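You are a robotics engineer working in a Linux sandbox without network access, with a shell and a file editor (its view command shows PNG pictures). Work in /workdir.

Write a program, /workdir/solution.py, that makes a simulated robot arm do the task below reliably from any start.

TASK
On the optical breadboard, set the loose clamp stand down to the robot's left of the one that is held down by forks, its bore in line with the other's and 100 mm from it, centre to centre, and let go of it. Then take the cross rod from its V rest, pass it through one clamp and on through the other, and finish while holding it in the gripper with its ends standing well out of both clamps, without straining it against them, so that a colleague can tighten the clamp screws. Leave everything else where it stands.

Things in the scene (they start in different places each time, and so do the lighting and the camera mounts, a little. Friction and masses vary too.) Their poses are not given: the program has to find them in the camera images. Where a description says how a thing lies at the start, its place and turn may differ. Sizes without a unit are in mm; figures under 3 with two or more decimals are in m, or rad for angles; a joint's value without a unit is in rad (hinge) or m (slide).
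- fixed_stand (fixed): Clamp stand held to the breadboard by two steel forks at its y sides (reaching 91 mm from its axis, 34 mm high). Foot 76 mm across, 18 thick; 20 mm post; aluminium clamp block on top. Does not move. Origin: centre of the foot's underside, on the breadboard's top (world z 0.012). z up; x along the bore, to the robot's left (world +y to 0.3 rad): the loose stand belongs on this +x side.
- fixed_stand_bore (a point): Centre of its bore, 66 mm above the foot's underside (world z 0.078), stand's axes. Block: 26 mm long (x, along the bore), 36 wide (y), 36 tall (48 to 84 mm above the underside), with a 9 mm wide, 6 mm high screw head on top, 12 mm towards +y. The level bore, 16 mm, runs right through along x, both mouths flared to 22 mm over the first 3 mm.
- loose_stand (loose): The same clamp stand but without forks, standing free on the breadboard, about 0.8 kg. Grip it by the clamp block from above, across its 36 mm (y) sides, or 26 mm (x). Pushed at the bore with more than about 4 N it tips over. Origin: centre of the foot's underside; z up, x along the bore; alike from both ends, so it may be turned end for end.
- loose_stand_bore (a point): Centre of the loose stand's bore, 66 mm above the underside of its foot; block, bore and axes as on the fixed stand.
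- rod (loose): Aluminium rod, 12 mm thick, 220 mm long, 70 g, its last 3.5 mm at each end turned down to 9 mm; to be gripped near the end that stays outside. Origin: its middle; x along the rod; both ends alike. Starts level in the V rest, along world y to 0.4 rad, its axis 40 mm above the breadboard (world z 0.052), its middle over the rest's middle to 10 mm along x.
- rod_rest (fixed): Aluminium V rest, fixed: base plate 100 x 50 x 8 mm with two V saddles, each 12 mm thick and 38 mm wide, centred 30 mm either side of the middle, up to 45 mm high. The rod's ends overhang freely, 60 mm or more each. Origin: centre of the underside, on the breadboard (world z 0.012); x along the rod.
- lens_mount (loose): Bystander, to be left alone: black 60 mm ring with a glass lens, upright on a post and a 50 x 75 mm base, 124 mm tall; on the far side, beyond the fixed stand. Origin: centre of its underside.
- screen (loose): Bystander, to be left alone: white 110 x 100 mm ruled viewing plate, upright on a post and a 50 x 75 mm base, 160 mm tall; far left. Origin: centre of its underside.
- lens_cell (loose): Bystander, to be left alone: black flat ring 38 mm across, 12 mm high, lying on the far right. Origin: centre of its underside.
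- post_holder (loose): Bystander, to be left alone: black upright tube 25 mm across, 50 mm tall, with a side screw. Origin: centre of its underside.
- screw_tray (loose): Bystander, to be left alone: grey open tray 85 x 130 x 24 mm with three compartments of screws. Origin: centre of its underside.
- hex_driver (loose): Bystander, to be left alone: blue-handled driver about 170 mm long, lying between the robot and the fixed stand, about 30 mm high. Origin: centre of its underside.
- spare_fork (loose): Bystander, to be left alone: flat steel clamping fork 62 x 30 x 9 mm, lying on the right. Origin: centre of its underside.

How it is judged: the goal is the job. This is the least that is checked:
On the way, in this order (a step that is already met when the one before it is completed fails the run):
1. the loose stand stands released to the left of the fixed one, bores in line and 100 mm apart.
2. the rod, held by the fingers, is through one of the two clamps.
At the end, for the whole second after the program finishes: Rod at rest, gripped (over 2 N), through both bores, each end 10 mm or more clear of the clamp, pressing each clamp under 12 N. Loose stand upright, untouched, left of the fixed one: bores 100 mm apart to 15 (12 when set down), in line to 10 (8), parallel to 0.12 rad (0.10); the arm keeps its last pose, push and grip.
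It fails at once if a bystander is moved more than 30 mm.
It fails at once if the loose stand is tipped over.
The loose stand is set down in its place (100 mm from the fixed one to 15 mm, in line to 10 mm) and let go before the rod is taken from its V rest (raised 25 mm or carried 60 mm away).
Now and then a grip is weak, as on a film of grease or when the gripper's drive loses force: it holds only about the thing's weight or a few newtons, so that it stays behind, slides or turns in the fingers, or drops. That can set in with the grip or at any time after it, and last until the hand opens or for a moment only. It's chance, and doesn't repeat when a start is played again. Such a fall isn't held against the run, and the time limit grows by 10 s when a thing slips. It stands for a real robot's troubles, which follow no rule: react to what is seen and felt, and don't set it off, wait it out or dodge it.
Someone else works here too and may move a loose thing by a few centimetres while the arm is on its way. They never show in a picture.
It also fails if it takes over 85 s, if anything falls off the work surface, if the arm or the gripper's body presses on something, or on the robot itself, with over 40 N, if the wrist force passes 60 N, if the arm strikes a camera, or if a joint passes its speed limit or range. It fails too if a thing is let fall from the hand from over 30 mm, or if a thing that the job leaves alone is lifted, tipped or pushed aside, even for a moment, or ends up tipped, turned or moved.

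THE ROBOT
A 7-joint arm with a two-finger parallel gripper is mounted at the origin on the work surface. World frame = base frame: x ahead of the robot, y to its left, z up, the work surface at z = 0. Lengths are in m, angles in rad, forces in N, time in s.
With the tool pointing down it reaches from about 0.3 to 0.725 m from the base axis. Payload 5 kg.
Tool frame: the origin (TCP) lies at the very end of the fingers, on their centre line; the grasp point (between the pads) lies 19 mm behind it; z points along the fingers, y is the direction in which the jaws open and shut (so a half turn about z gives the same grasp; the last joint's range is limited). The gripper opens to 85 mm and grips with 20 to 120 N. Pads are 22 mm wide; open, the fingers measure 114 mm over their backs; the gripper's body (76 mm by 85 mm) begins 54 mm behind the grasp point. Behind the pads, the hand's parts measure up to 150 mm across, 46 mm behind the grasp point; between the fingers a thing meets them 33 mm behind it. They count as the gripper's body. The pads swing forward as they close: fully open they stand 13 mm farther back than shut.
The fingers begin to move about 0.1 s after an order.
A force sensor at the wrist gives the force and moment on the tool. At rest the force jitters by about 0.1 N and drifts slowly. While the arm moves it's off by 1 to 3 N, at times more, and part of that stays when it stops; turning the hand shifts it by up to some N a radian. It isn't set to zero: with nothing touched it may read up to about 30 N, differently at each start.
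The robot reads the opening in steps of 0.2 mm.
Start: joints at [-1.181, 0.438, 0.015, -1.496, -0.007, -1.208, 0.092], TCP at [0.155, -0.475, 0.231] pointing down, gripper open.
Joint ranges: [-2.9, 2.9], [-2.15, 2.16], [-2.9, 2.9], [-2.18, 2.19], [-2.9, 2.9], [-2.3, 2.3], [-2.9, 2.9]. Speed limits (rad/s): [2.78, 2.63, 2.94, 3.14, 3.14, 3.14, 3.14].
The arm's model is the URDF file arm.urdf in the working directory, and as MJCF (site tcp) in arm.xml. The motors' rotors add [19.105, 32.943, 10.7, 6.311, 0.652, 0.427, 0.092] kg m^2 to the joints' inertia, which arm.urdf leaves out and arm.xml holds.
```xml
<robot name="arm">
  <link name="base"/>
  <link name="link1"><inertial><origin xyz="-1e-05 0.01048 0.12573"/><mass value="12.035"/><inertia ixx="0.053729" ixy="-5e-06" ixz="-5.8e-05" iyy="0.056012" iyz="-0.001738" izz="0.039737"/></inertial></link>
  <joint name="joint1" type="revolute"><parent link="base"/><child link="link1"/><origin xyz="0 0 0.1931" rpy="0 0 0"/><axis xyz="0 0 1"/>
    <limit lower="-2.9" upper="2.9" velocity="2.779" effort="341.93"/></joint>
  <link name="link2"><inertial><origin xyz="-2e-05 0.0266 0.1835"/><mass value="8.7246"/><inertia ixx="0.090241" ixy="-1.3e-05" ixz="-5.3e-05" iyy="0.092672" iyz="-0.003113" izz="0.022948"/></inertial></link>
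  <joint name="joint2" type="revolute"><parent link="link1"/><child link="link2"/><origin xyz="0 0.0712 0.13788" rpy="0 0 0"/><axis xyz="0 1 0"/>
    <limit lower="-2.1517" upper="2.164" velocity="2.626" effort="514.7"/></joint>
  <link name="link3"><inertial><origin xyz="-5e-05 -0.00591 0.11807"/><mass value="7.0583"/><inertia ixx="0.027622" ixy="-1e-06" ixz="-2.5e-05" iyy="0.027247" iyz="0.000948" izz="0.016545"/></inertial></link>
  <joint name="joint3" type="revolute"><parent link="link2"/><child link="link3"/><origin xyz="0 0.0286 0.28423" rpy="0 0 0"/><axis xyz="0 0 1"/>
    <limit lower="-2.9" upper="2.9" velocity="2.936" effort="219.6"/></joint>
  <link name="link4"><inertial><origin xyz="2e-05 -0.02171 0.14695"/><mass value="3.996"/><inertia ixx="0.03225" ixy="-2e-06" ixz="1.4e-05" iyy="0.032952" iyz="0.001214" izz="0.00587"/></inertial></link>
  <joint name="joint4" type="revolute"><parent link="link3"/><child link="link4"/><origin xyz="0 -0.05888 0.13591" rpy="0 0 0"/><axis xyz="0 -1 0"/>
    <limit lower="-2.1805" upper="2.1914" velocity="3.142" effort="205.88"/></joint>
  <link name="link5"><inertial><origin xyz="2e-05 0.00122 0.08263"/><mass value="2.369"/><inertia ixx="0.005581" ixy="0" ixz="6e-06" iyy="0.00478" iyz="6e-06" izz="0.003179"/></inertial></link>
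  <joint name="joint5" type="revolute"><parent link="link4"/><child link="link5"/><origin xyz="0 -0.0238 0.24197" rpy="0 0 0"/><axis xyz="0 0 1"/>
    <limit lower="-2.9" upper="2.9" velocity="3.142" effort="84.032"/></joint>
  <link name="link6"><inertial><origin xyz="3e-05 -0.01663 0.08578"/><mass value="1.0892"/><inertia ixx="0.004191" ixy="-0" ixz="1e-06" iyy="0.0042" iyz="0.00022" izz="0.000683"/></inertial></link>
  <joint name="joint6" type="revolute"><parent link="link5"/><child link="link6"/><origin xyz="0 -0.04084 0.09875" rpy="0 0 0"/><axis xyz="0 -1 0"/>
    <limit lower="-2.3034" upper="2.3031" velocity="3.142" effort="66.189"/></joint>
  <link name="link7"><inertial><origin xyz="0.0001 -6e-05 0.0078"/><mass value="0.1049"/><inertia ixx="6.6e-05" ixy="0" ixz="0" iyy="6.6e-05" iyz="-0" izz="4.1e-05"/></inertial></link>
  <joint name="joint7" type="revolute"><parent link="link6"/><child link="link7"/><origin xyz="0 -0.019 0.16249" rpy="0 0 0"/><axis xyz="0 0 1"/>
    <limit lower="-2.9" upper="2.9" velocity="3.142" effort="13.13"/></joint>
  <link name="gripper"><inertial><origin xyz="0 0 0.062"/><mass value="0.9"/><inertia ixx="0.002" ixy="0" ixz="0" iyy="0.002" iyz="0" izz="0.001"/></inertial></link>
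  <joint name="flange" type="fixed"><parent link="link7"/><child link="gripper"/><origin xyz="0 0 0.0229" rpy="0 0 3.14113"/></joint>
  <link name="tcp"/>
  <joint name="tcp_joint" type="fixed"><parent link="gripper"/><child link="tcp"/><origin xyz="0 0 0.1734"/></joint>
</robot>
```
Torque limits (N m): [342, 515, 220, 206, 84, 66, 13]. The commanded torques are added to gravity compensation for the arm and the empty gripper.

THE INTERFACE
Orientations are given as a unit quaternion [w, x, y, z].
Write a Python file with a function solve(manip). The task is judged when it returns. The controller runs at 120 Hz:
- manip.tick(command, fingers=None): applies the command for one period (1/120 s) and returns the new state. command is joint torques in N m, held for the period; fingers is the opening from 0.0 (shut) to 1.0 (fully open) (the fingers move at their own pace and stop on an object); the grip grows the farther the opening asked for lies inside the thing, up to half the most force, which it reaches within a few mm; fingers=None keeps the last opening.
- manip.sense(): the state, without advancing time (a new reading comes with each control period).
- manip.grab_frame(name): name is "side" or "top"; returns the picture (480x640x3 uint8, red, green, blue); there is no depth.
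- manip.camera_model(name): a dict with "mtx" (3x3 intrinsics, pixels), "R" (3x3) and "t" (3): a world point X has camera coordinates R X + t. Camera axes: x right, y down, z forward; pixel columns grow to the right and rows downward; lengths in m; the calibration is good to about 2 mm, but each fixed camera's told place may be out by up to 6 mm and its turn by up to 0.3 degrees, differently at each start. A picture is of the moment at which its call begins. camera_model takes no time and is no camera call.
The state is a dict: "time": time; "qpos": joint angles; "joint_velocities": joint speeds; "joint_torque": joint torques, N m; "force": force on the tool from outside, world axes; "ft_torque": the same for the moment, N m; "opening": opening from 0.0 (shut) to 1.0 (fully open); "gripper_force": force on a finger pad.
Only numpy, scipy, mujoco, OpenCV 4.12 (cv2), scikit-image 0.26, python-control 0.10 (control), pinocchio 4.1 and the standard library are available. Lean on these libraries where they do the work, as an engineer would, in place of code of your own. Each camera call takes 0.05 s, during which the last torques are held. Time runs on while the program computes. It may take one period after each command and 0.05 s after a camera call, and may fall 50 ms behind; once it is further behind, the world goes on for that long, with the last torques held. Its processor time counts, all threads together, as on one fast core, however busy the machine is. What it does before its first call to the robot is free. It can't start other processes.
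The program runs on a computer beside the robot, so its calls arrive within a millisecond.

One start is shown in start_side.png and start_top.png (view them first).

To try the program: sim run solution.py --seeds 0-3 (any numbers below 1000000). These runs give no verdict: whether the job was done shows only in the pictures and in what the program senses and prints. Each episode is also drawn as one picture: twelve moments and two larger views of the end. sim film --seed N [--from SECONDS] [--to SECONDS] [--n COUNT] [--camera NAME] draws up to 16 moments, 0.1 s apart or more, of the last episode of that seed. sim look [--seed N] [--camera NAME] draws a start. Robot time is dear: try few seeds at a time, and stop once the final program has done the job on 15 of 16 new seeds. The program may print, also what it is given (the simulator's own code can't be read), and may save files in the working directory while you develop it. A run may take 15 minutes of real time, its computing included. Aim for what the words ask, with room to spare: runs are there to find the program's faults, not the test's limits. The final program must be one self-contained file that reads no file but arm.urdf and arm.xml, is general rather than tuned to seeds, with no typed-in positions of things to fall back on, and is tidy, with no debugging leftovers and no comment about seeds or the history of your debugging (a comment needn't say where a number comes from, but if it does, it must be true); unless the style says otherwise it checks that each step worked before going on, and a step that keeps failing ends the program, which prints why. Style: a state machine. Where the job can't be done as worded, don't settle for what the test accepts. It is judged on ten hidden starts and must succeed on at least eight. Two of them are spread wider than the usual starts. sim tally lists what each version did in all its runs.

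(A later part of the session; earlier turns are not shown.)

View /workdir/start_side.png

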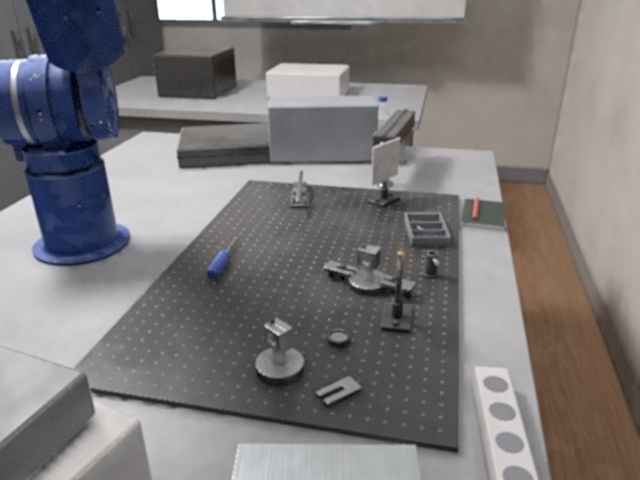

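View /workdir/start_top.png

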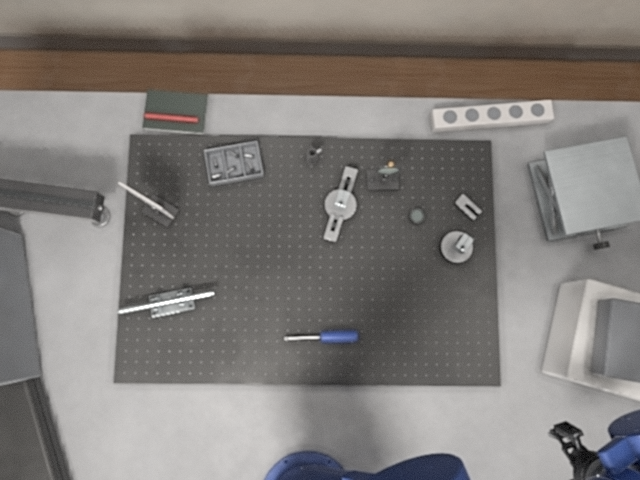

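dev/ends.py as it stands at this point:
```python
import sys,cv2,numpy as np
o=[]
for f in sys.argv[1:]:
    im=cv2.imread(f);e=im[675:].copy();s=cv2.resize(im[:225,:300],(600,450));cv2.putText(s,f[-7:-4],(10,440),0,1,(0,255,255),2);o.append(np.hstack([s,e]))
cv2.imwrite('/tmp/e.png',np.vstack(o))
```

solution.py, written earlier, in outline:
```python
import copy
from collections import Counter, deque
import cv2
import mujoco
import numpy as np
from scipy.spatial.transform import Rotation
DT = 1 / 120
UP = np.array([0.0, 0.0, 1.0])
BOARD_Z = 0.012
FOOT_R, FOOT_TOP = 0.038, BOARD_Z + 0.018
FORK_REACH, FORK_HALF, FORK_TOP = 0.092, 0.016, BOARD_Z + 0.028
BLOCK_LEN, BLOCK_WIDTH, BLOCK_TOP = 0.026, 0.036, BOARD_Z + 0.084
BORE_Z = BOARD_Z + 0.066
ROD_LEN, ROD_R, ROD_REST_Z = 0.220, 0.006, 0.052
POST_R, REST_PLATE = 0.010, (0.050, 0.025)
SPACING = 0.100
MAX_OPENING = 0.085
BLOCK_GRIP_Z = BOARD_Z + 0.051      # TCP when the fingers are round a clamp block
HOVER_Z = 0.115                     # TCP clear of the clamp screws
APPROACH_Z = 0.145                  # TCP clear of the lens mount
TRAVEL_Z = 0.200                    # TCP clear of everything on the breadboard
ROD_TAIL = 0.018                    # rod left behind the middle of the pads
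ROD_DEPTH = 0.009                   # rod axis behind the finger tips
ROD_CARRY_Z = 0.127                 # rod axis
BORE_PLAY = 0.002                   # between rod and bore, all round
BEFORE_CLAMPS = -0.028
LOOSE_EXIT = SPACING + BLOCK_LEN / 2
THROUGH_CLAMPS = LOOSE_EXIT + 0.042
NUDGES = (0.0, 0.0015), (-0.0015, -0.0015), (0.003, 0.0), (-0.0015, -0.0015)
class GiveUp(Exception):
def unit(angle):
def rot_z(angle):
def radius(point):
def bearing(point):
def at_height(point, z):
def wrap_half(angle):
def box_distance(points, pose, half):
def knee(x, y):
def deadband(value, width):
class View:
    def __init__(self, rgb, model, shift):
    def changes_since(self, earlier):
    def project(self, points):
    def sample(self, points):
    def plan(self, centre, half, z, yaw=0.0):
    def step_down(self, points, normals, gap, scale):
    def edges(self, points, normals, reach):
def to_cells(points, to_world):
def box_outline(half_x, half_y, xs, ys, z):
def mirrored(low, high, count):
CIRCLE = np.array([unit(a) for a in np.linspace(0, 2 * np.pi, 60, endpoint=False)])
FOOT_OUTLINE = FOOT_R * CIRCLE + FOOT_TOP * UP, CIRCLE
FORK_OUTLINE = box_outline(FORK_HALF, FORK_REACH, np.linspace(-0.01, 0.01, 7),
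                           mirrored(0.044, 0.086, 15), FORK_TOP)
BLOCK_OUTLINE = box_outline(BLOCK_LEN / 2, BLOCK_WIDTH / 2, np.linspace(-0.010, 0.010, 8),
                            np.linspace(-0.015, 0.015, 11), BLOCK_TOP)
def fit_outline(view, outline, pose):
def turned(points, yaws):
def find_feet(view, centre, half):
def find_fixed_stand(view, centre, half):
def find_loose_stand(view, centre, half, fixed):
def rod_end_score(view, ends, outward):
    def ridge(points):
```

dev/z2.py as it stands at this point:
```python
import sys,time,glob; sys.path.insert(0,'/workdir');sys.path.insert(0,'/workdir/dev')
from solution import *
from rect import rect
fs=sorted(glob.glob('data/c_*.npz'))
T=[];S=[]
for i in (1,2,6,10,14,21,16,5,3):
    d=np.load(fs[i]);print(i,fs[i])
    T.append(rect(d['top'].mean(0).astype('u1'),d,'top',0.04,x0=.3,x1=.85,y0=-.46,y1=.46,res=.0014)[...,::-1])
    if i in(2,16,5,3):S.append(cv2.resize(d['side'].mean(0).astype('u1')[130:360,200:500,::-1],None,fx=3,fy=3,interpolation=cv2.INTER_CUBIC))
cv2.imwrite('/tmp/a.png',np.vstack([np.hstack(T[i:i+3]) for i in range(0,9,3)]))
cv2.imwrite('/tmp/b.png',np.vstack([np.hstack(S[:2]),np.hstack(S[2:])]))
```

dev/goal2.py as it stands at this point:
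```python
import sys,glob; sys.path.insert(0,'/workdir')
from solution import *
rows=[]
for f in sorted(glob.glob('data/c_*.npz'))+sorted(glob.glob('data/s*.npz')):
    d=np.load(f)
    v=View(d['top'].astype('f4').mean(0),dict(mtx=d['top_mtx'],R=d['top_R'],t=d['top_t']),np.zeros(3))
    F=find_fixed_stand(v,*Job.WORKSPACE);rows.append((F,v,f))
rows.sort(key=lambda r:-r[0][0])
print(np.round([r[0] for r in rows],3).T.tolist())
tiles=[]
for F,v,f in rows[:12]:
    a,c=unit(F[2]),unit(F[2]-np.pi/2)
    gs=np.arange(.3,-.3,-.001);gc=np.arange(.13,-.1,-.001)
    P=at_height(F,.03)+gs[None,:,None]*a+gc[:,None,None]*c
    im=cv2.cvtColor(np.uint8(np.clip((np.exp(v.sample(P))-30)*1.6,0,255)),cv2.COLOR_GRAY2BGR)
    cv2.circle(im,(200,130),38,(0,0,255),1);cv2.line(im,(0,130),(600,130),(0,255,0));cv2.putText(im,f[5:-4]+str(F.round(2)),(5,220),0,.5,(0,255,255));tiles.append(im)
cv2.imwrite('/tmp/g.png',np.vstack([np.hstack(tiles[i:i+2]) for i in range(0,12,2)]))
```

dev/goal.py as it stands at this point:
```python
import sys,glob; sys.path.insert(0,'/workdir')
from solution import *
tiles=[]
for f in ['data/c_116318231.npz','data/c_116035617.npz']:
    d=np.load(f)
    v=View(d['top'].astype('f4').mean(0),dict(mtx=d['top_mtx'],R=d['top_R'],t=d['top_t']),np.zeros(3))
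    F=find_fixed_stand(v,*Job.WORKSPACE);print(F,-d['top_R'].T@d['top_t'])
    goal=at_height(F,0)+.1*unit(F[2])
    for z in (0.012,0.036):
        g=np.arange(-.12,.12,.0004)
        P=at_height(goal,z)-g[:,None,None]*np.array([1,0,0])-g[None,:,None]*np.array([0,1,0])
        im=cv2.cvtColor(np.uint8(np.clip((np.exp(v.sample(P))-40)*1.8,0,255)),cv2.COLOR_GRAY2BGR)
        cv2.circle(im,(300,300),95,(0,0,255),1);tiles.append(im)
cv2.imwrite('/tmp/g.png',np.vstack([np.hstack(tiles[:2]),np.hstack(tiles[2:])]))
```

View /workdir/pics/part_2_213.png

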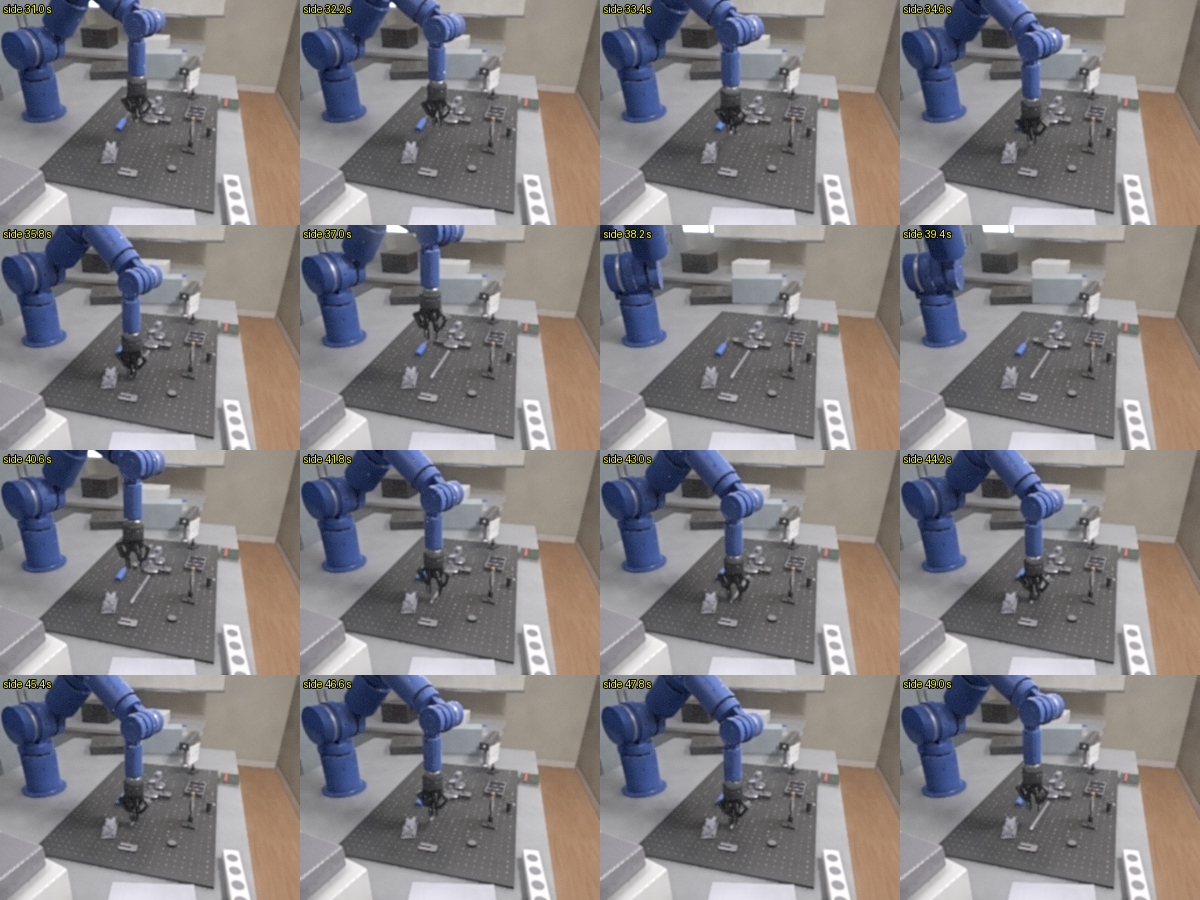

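```bash
cd /workdir && sim run solution.py --seeds 216-219 | tee /tmp/o.txt; python3 dev/ends.py $(grep -o '/workdir/pics/.*png' /tmp/o.txt)
```

View /tmp/e.png

```text
seed 216: ran (44.23 s, 0.4 s of it while the program computed)
  peaks (forces smoothed over 0.04 s; joint_speed as a share of its limit): {'wrist_N': 10.98, 'joint_speed': 0.71}; upsets: ['loose_stand was moved 17 mm at 1.5 s']
  printed:
      0.0 s  survey
      0.1 s  touch_fixed_stand
     11.8 s  locate_stand
     12.6 s  grip_stand
     17.7 s  carry_stand
     19.5 s  set_stand_down
     23.1 s  locate_stand
     24.7 s  locate_rod
     25.8 s  grip_rod
     30.6 s  carry_rod
     32.4 s  gauge_rod
     37.3 s  push_rod
     42.5 s  check_result
             the rod is seen to stand 43 mm out of the loose clamp
             the force on the rod reads 0.5 N
    Done: the rod is held through both clamps.
seed 217: ran (45.82 s, 0.71 s of it while the program computed)
  peaks (forces smoothed over 0.04 s; joint_speed as a share of its limit): {'wrist_N': 11.17, 'joint_speed': 0.71}
  printed:
      0.0 s  survey
      0.1 s  touch_fixed_stand
     11.8 s  locate_stand
     12.6 s  grip_stand
     18.2 s  carry_stand
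     20.7 s  set_stand_down
     24.3 s  locate_stand
     25.7 s  locate_rod
     26.8 s  grip_rod
     31.5 s  carry_rod
     33.0 s  gauge_rod
     37.9 s  push_rod
     43.1 s  check_result
             the force on the rod reads 0.4 N
    Done: the rod is held through both clamps.
seed 218: ran (49.05 s, 0.38 s of it while the program computed)
  peaks (forces smoothed over 0.04 s; joint_speed as a share of its limit): {'wrist_N': 11.78, 'joint_speed': 0.71}; upsets: ['loose_stand was moved 30 mm at 1.3 s']
  printed:
      0.0 s  survey
      0.1 s  touch_fixed_stand
     11.6 s  locate_stand
     12.4 s  grip_stand
     17.5 s  carry_stand
     19.1 s  set_stand_down
     22.8 s  locate_stand
     24.1 s  locate_rod
     25.2 s  grip_rod
             the rod was not gripped firmly
     29.4 s  locate_rod
     30.9 s  grip_rod
     35.5 s  carry_rod
     37.1 s  gauge_rod
     42.1 s  push_rod
     47.3 s  check_result
             the rod is seen to stand 43 mm out of the loose clamp
             the force on the rod reads 0.4 N
    Done: the rod is held through both clamps.
seed 219: ran (54.46 s, 0.36 s of it while the program computed)
  peaks (forces smoothed over 0.04 s; joint_speed as a share of its limit): {'wrist_N': 11.43, 'joint_speed': 0.71}; upsets: ['loose_stand was moved 19 mm at 1.1 s']
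  printed:
      0.0 s  survey
      0.1 s  touch_fixed_stand
     11.1 s  locate_stand
     11.9 s  grip_stand
     17.0 s  carry_stand
     19.0 s  set_stand_down
     22.6 s  locate_stand
     24.1 s  locate_rod
     25.0 s  grip_rod
             the rod was not gripped firmly
     29.8 s  locate_rod
     31.1 s  grip_rod
             the rod was not gripped firmly
     34.9 s  locate_rod
     36.2 s  grip_rod
     40.5 s  carry_rod
     42.6 s  gauge_rod
     47.5 s  push_rod
     52.7 s  check_result
             the rod is seen to stand 43 mm out of the loose clamp
             the force on the rod reads 0.3 N
    Done: the rod is held through both clamps.
seed 216 drawn, picture: /workdir/pics/film_103_216.png
seed 217 drawn, picture: /workdir/pics/film_103_217.png
seed 218 drawn, picture: /workdir/pics/film_103_218.png
seed 219 drawn, picture: /workdir/pics/film_103_219.png
4 run
```

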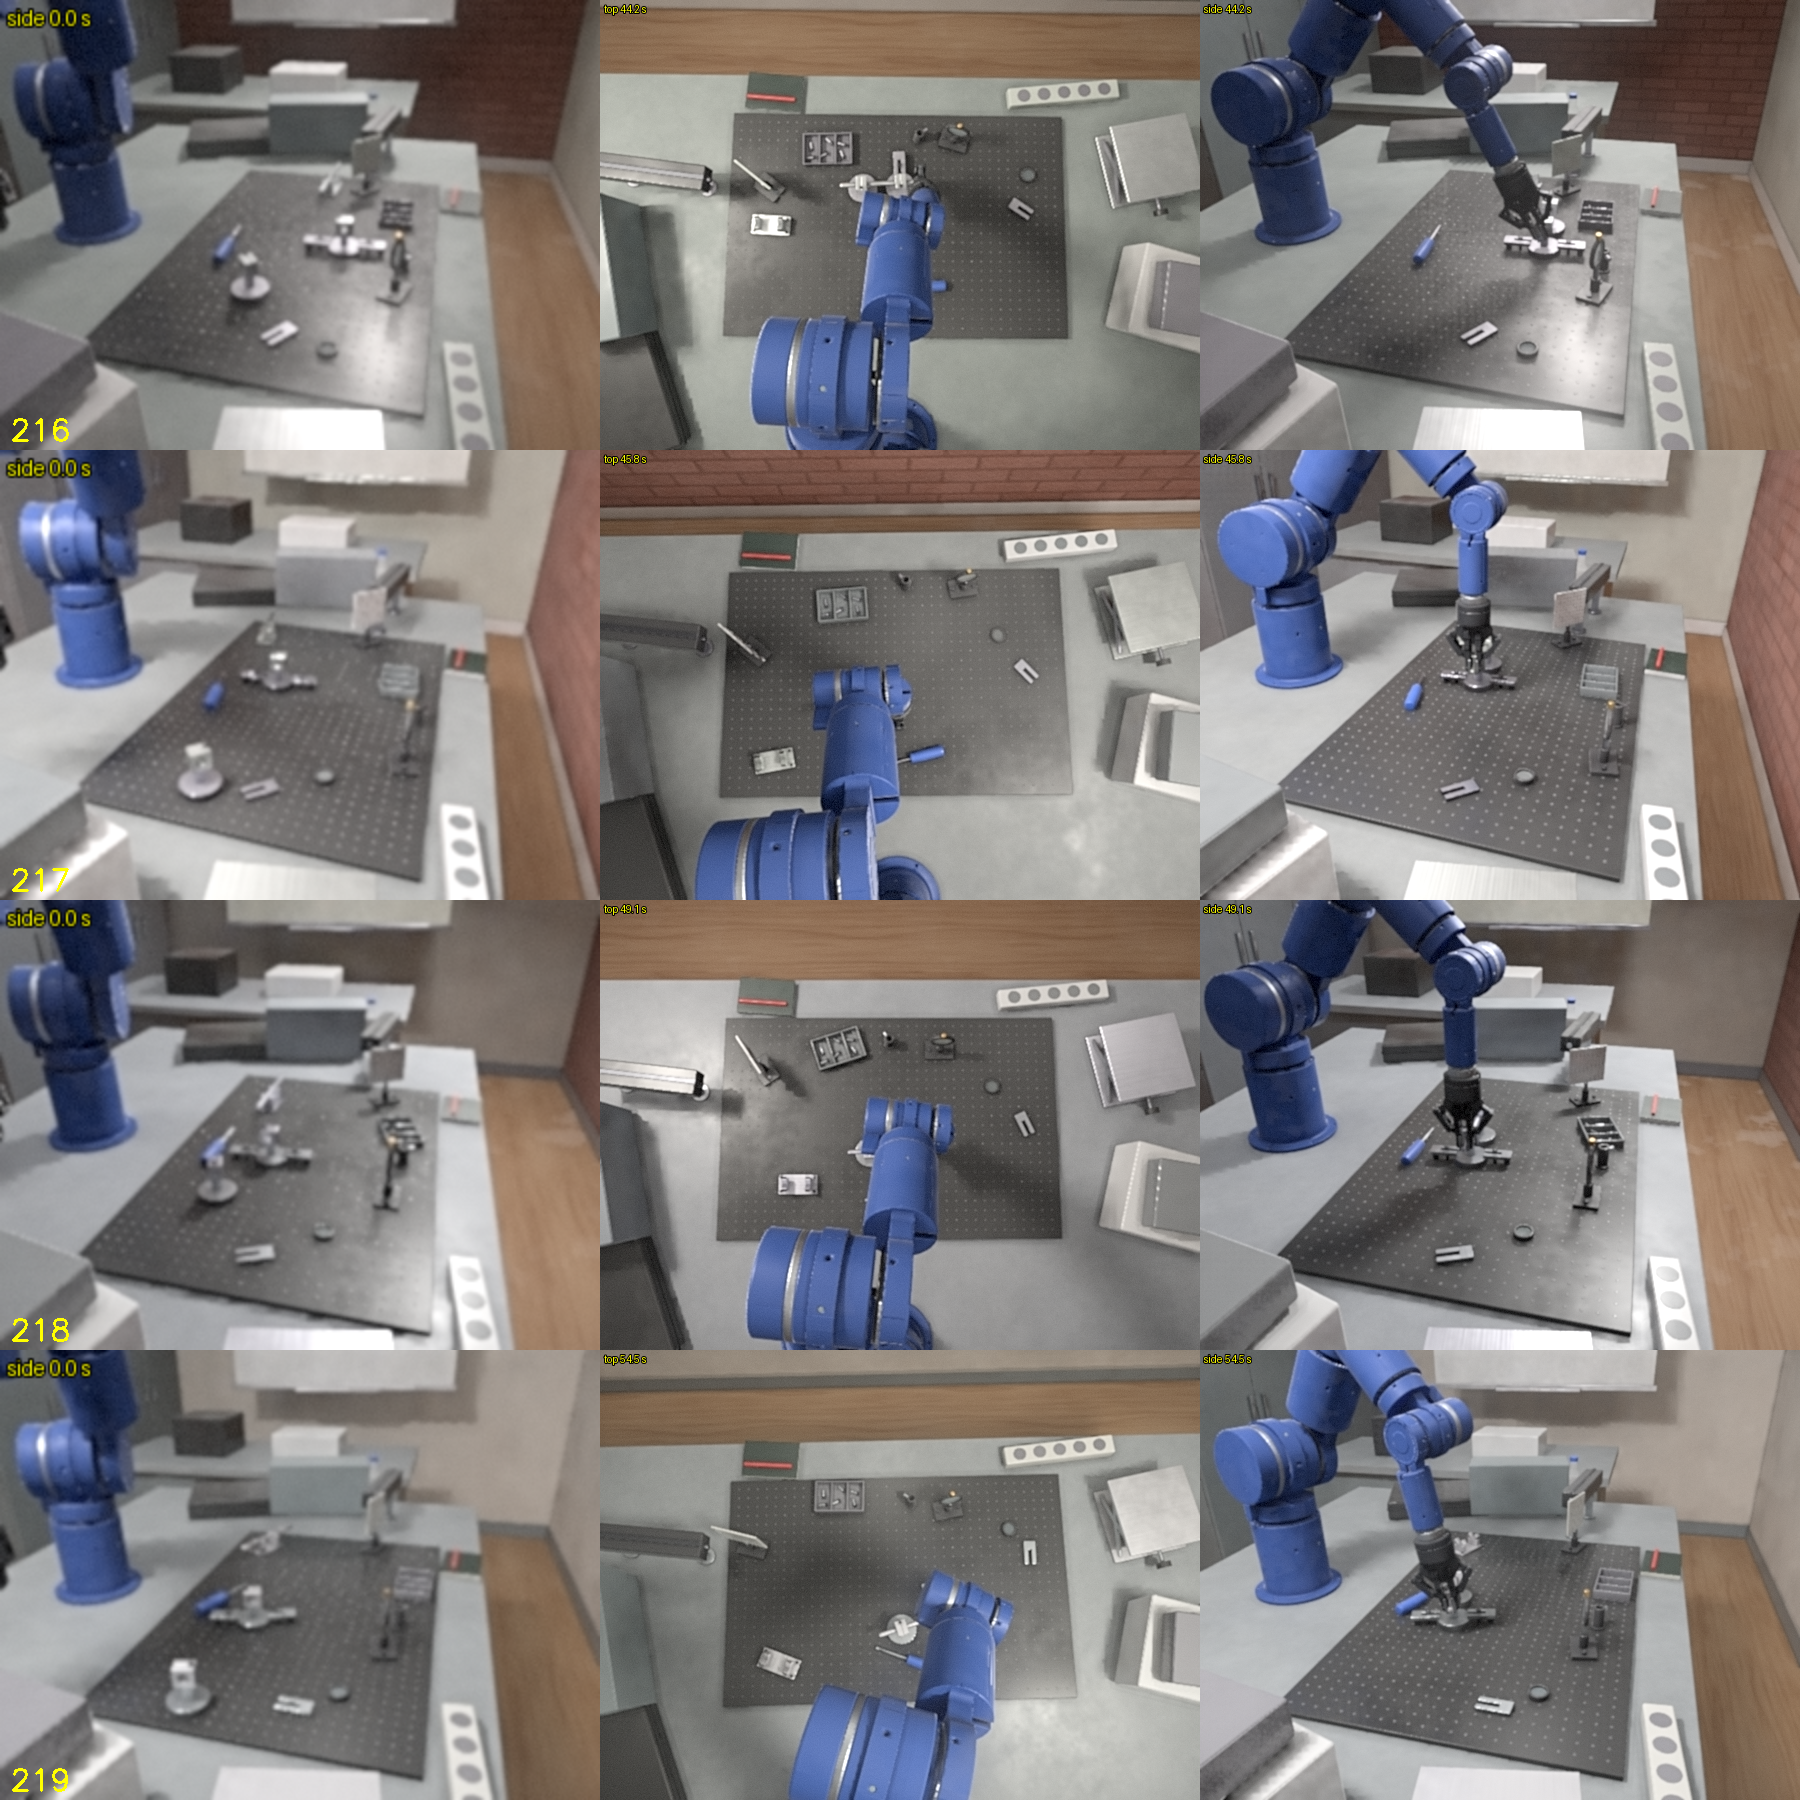

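```bash
cd /workdir && sim run solution.py --seeds 220-223 | tee /tmp/o.txt; python3 dev/ends.py $(grep -o '/workdir/pics/.*png' /tmp/o.txt); sim tally | tail -4
```

View /tmp/e.png

```text
seed 220: ran (45.31 s, 0.42 s of it while the program computed)
  peaks (forces smoothed over 0.04 s; joint_speed as a share of its limit): {'wrist_N': 12.17, 'joint_speed': 0.71}
  printed:
      0.0 s  survey
      0.1 s  touch_fixed_stand
     11.9 s  locate_stand
     12.7 s  grip_stand
     18.1 s  carry_stand
     20.4 s  set_stand_down
     24.0 s  locate_stand
     25.4 s  locate_rod
     26.3 s  grip_rod
     31.0 s  carry_rod
     32.6 s  gauge_rod
     37.5 s  push_rod
     42.7 s  check_result
             the force on the rod reads 0.3 N
    Done: the rod is held through both clamps.
seed 221: ran (29.62 s, 0.62 s of it while the program computed)
  peaks (forces smoothed over 0.04 s; joint_speed as a share of its limit): {'wrist_N': 10.57, 'joint_speed': 0.71}; upsets: ['loose_stand was moved 17 mm at 12.6 s']
  printed:
      0.0 s  survey
      0.1 s  touch_fixed_stand
     11.2 s  locate_stand
     11.9 s  grip_stand
             the loose stand seems to have moved
     13.6 s  locate_stand
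     15.0 s  grip_stand
     19.9 s  carry_stand
     21.4 s  set_stand_down
     23.2 s  take_stand_back
    Stopped in take_stand_back: a thing that is to be left alone lies where the loose stand has to go.
seed 222: ran (49.95 s, 0.68 s of it while the program computed)
  peaks (forces smoothed over 0.04 s; joint_speed as a share of its limit): {'wrist_N': 10.83, 'joint_speed': 0.71}; upsets: ['loose_stand was moved 31 mm at 4.7 s']
  printed:
      0.0 s  survey
      0.1 s  touch_fixed_stand
     12.2 s  locate_stand
     13.7 s  grip_stand
     18.7 s  carry_stand
     19.9 s  set_stand_down
     23.1 s  locate_stand
     24.4 s  locate_rod
     24.7 s  grip_rod
             the rod was not gripped firmly
     29.6 s  locate_rod
     31.2 s  grip_rod
     35.6 s  carry_rod
     36.9 s  gauge_rod
     42.0 s  push_rod
     47.3 s  check_result
             the force on the rod reads 0.2 N
    Done: the rod is held through both clamps.
seed 223: ran (46.03 s, 0.36 s of it while the program computed)
  peaks (forces smoothed over 0.04 s; joint_speed as a share of its limit): {'wrist_N': 12.13, 'joint_speed': 0.71}; upsets: ['loose_stand was moved 23 mm at 1.3 s']
  printed:
      0.0 s  survey
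      0.1 s  touch_fixed_stand
     11.8 s  locate_stand
     12.6 s  grip_stand
     18.0 s  carry_stand
     20.7 s  set_stand_down
     24.2 s  locate_stand
     26.3 s  locate_rod
     27.3 s  grip_rod
     32.2 s  carry_rod
     34.1 s  gauge_rod
     39.1 s  push_rod
     44.3 s  check_result
             the rod is seen to stand 42 mm out of the loose clamp
             the force on the rod reads 0.4 N
    Done: the rod is held through both clamps.
seed 220 drawn, picture: /workdir/pics/film_107_220.png
seed 221 drawn, picture: /workdir/pics/film_107_221.png
seed 222 drawn, picture: /workdir/pics/film_107_222.png
seed 223 drawn, picture: /workdir/pics/film_107_223.png
4 run
version 10, dev/probe.py: 2 runs, on seeds 4,105; peak wrist force 11 N, highest fall 0 mm, largest shift of a thing to be left alone 0 mm
version 11, dev/fault.py: 6 runs, on seeds 4,7-10; peak wrist force 14 N, highest fall 41 mm, largest shift of a thing to be left alone 0 mm
version 12, solution.py: 8 runs, on seeds 200-207; peak wrist force 12 N, highest fall 2 mm, largest shift of a thing to be left alone 0 mm
version 13, solution.py as it stands: 17 runs, on seeds 206,208-223; peak wrist force 15 N, highest fall 0 mm, largest shift of a thing to be left alone 0 mm
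```

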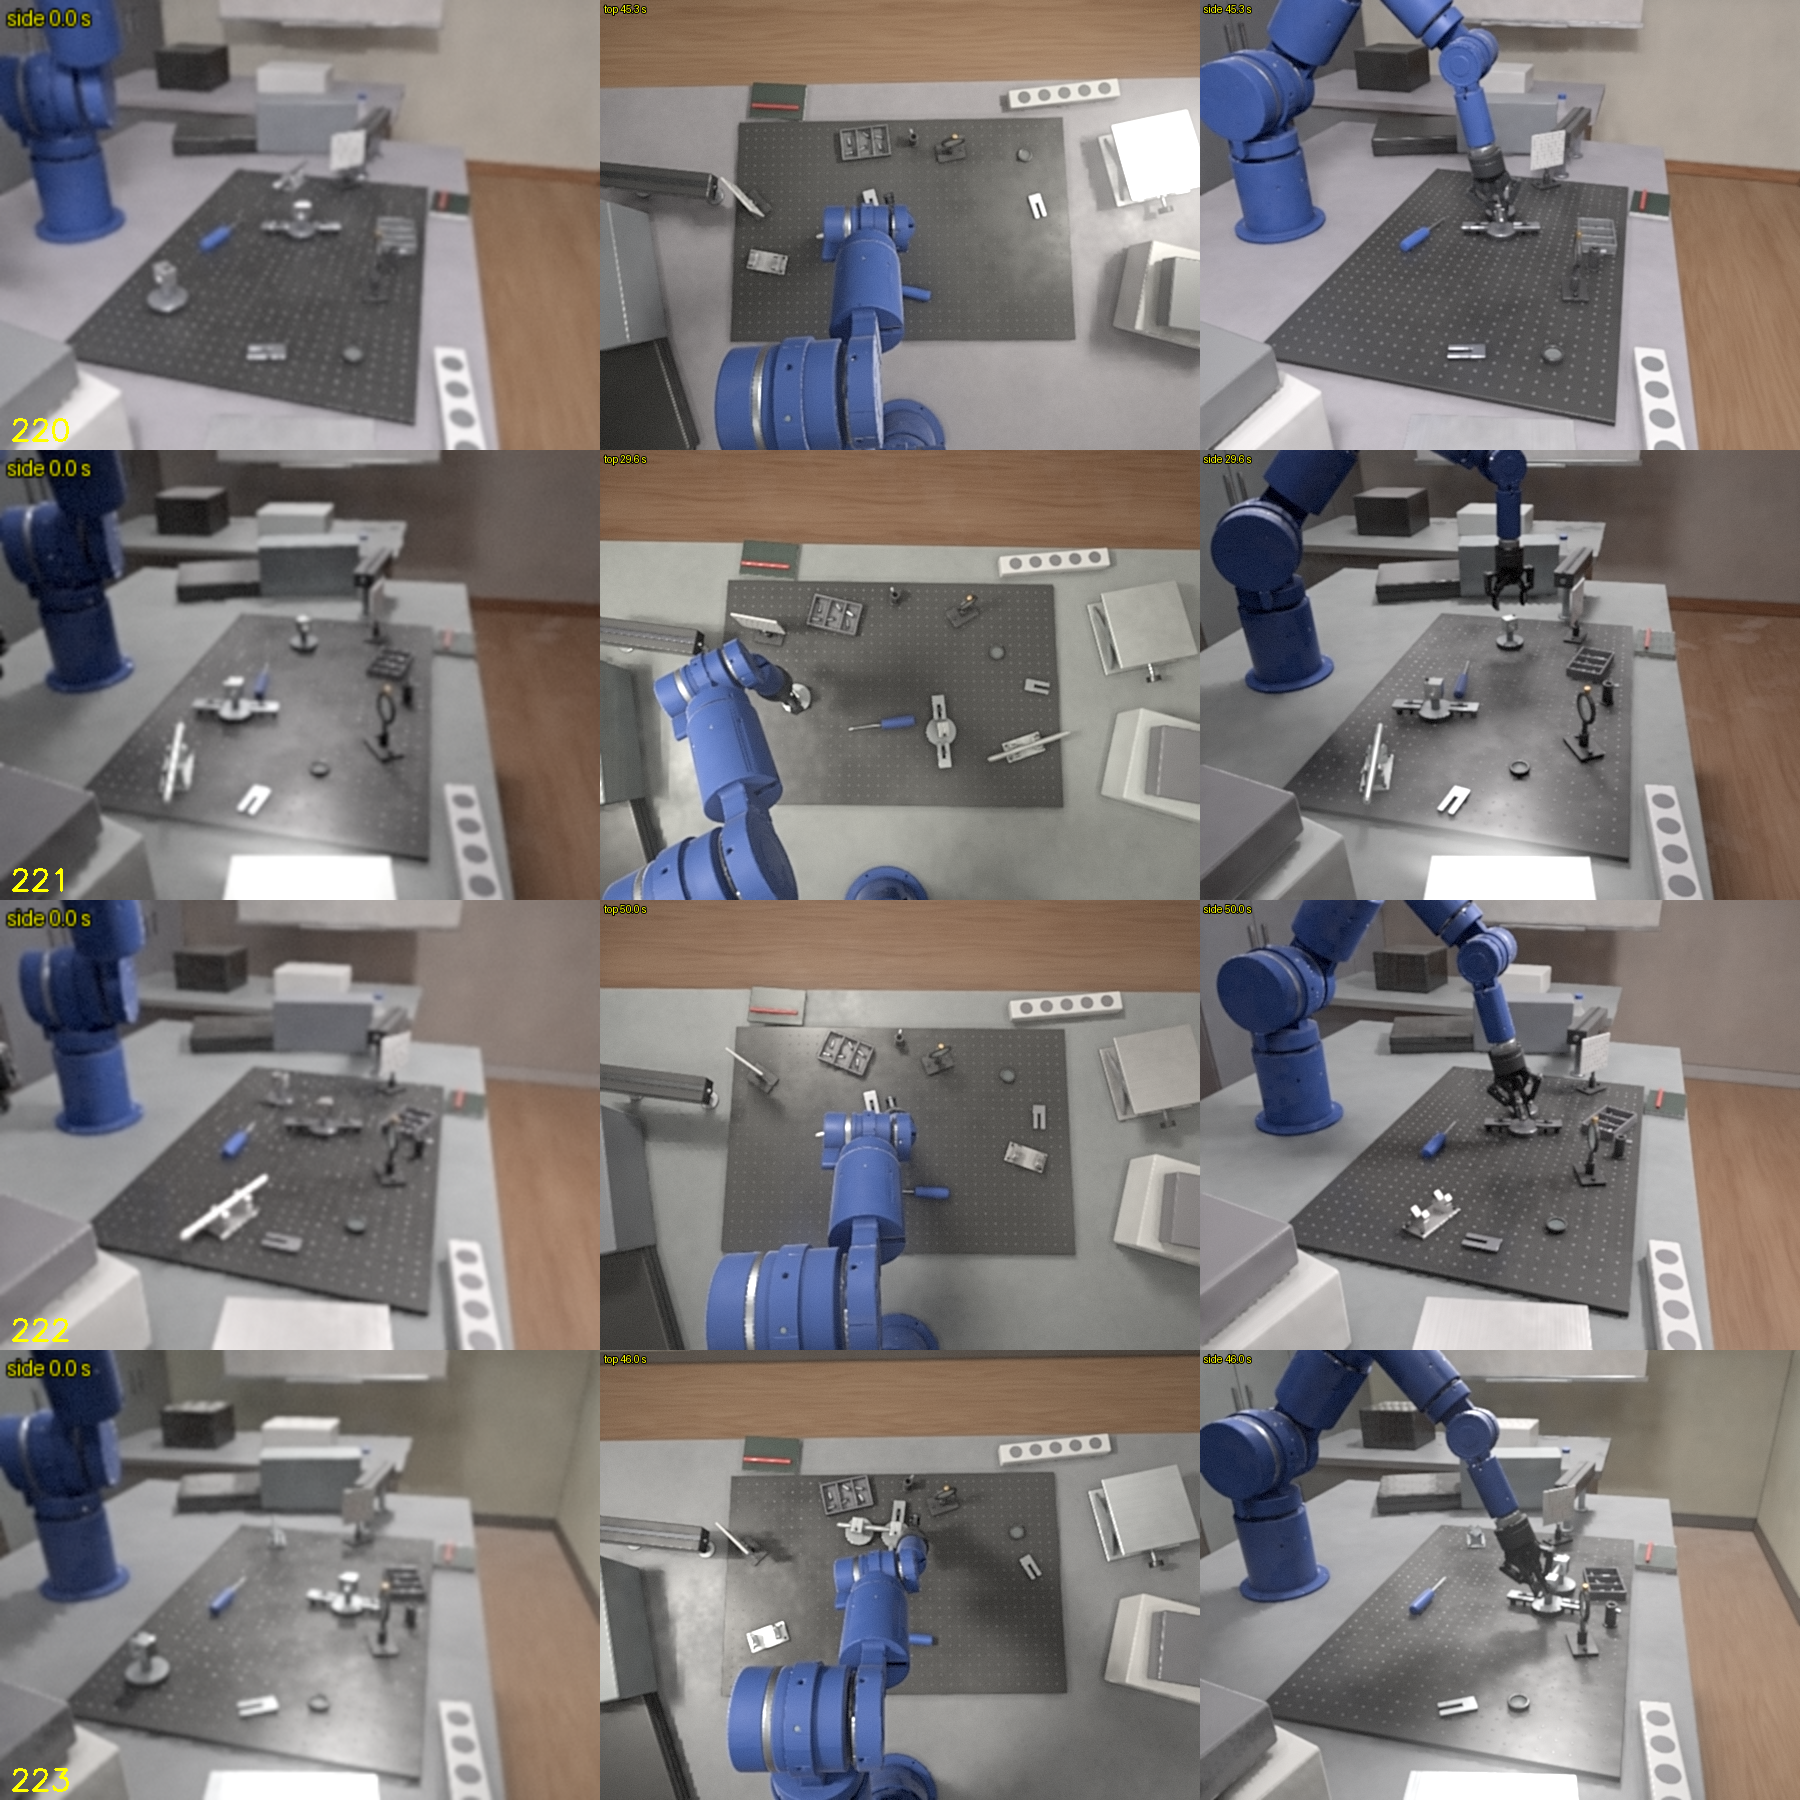

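```bash
cd /workdir && sim run solution.py --seeds 224 | tee /tmp/o.txt; python3 dev/ends.py $(grep -o '/workdir/pics/.*png' /tmp/o.txt); sim tally | tail -3
cat > dev/goal3.py <<'E'
import sys,glob; sys.path.insert(0,'/workdir')
from solution import *
tiles=[]
for f in sorted(glob.glob('data/c_*.npz'))+sorted(glob.glob('data/s*.npz')):
    d=np.load(f)
    v=View(d['top'].astype('f4').mean(0),dict(mtx=d['top_mtx'],R=d['top_R'],t=d['top_t']),np.zeros(3))
    F=find_fixed_stand(v,*Job.WORKSPACE)
    a,c=unit(F[2]),unit(F[2]-np.pi/2);g=np.arange(75,-75,-1)*.001
    P=at_height(F,.03)+(.1+g[None,:,None])*a+g[:,None,None]*c
    im=cv2.cvtColor(np.uint8(np.clip((np.exp(v.sample(P))-15)*1.6,0,255)),cv2.COLOR_GRAY2BGR)
    cv2.circle(im,(75,75),38,(0,0,255),1);cv2.putText(im,f[5:-4],(3,145),0,.4,(0,255,255));tiles.append(im)
cv2.imwrite('/tmp/g.png',np.vstack([np.hstack(tiles[i:i+9]) for i in range(0,45,9)]))
E
python3 dev/goal3.py
```

View /tmp/e.png

View /tmp/g.png

```text
seed 224: ran (42.95 s, 0.38 s of it while the program computed)
  peaks (forces smoothed over 0.04 s; joint_speed as a share of its limit): {'wrist_N': 11.3, 'joint_speed': 0.71}
  printed:
      0.0 s  survey
      0.1 s  touch_fixed_stand
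     11.3 s  locate_stand
     12.4 s  grip_stand
     17.6 s  carry_stand
     18.9 s  set_stand_down
     22.2 s  locate_stand
     23.6 s  locate_rod
     23.8 s  grip_rod
     29.1 s  carry_rod
     29.9 s  gauge_rod
     35.0 s  push_rod
     40.3 s  check_result
             the force on the rod reads 0.5 N
    Done: the rod is held through both clamps.
seed 224 drawn, picture: /workdir/pics/film_108_224.png
1 run
version 11, dev/fault.py: 6 runs, on seeds 4,7-10; peak wrist force 14 N, highest fall 41 mm, largest shift of a thing to be left alone 0 mm
version 12, solution.py: 8 runs, on seeds 200-207; peak wrist force 12 N, highest fall 2 mm, largest shift of a thing to be left alone 0 mm
version 13, solution.py as it stands: 18 runs, on seeds 206,208-224; peak wrist force 15 N, highest fall 0 mm, largest shift of a thing to be left alone 0 mm
```

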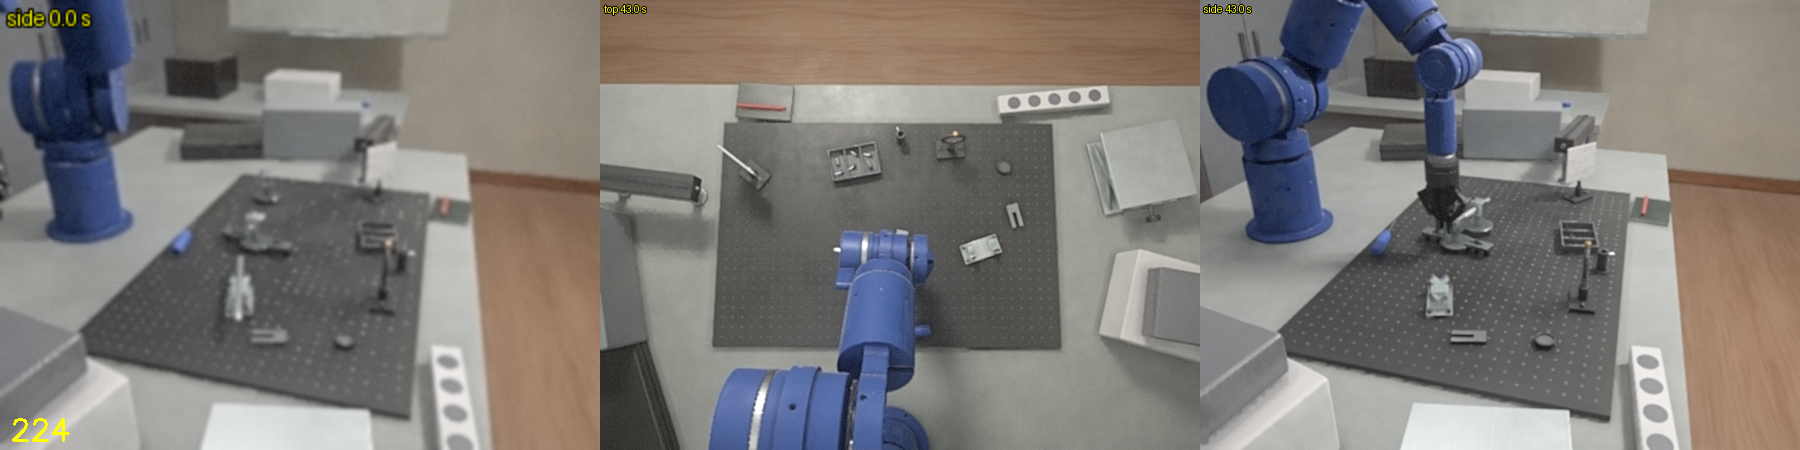

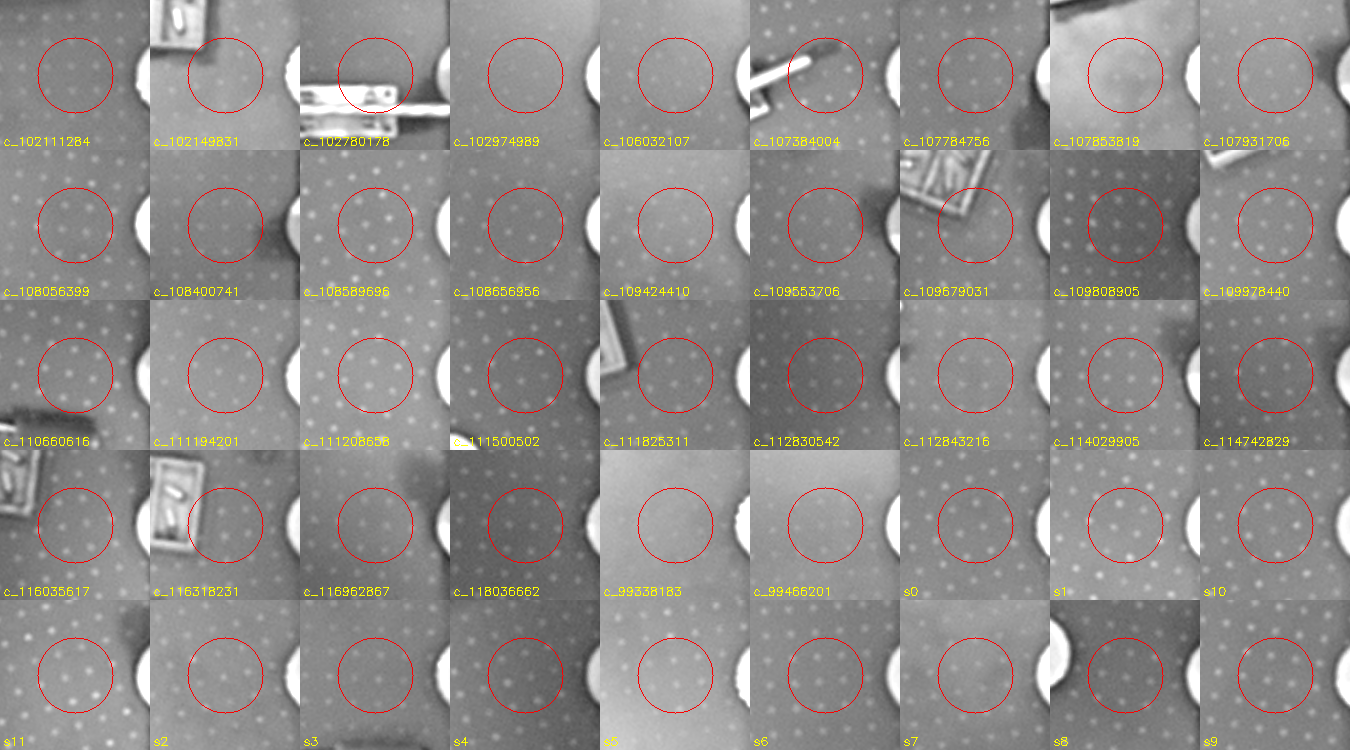

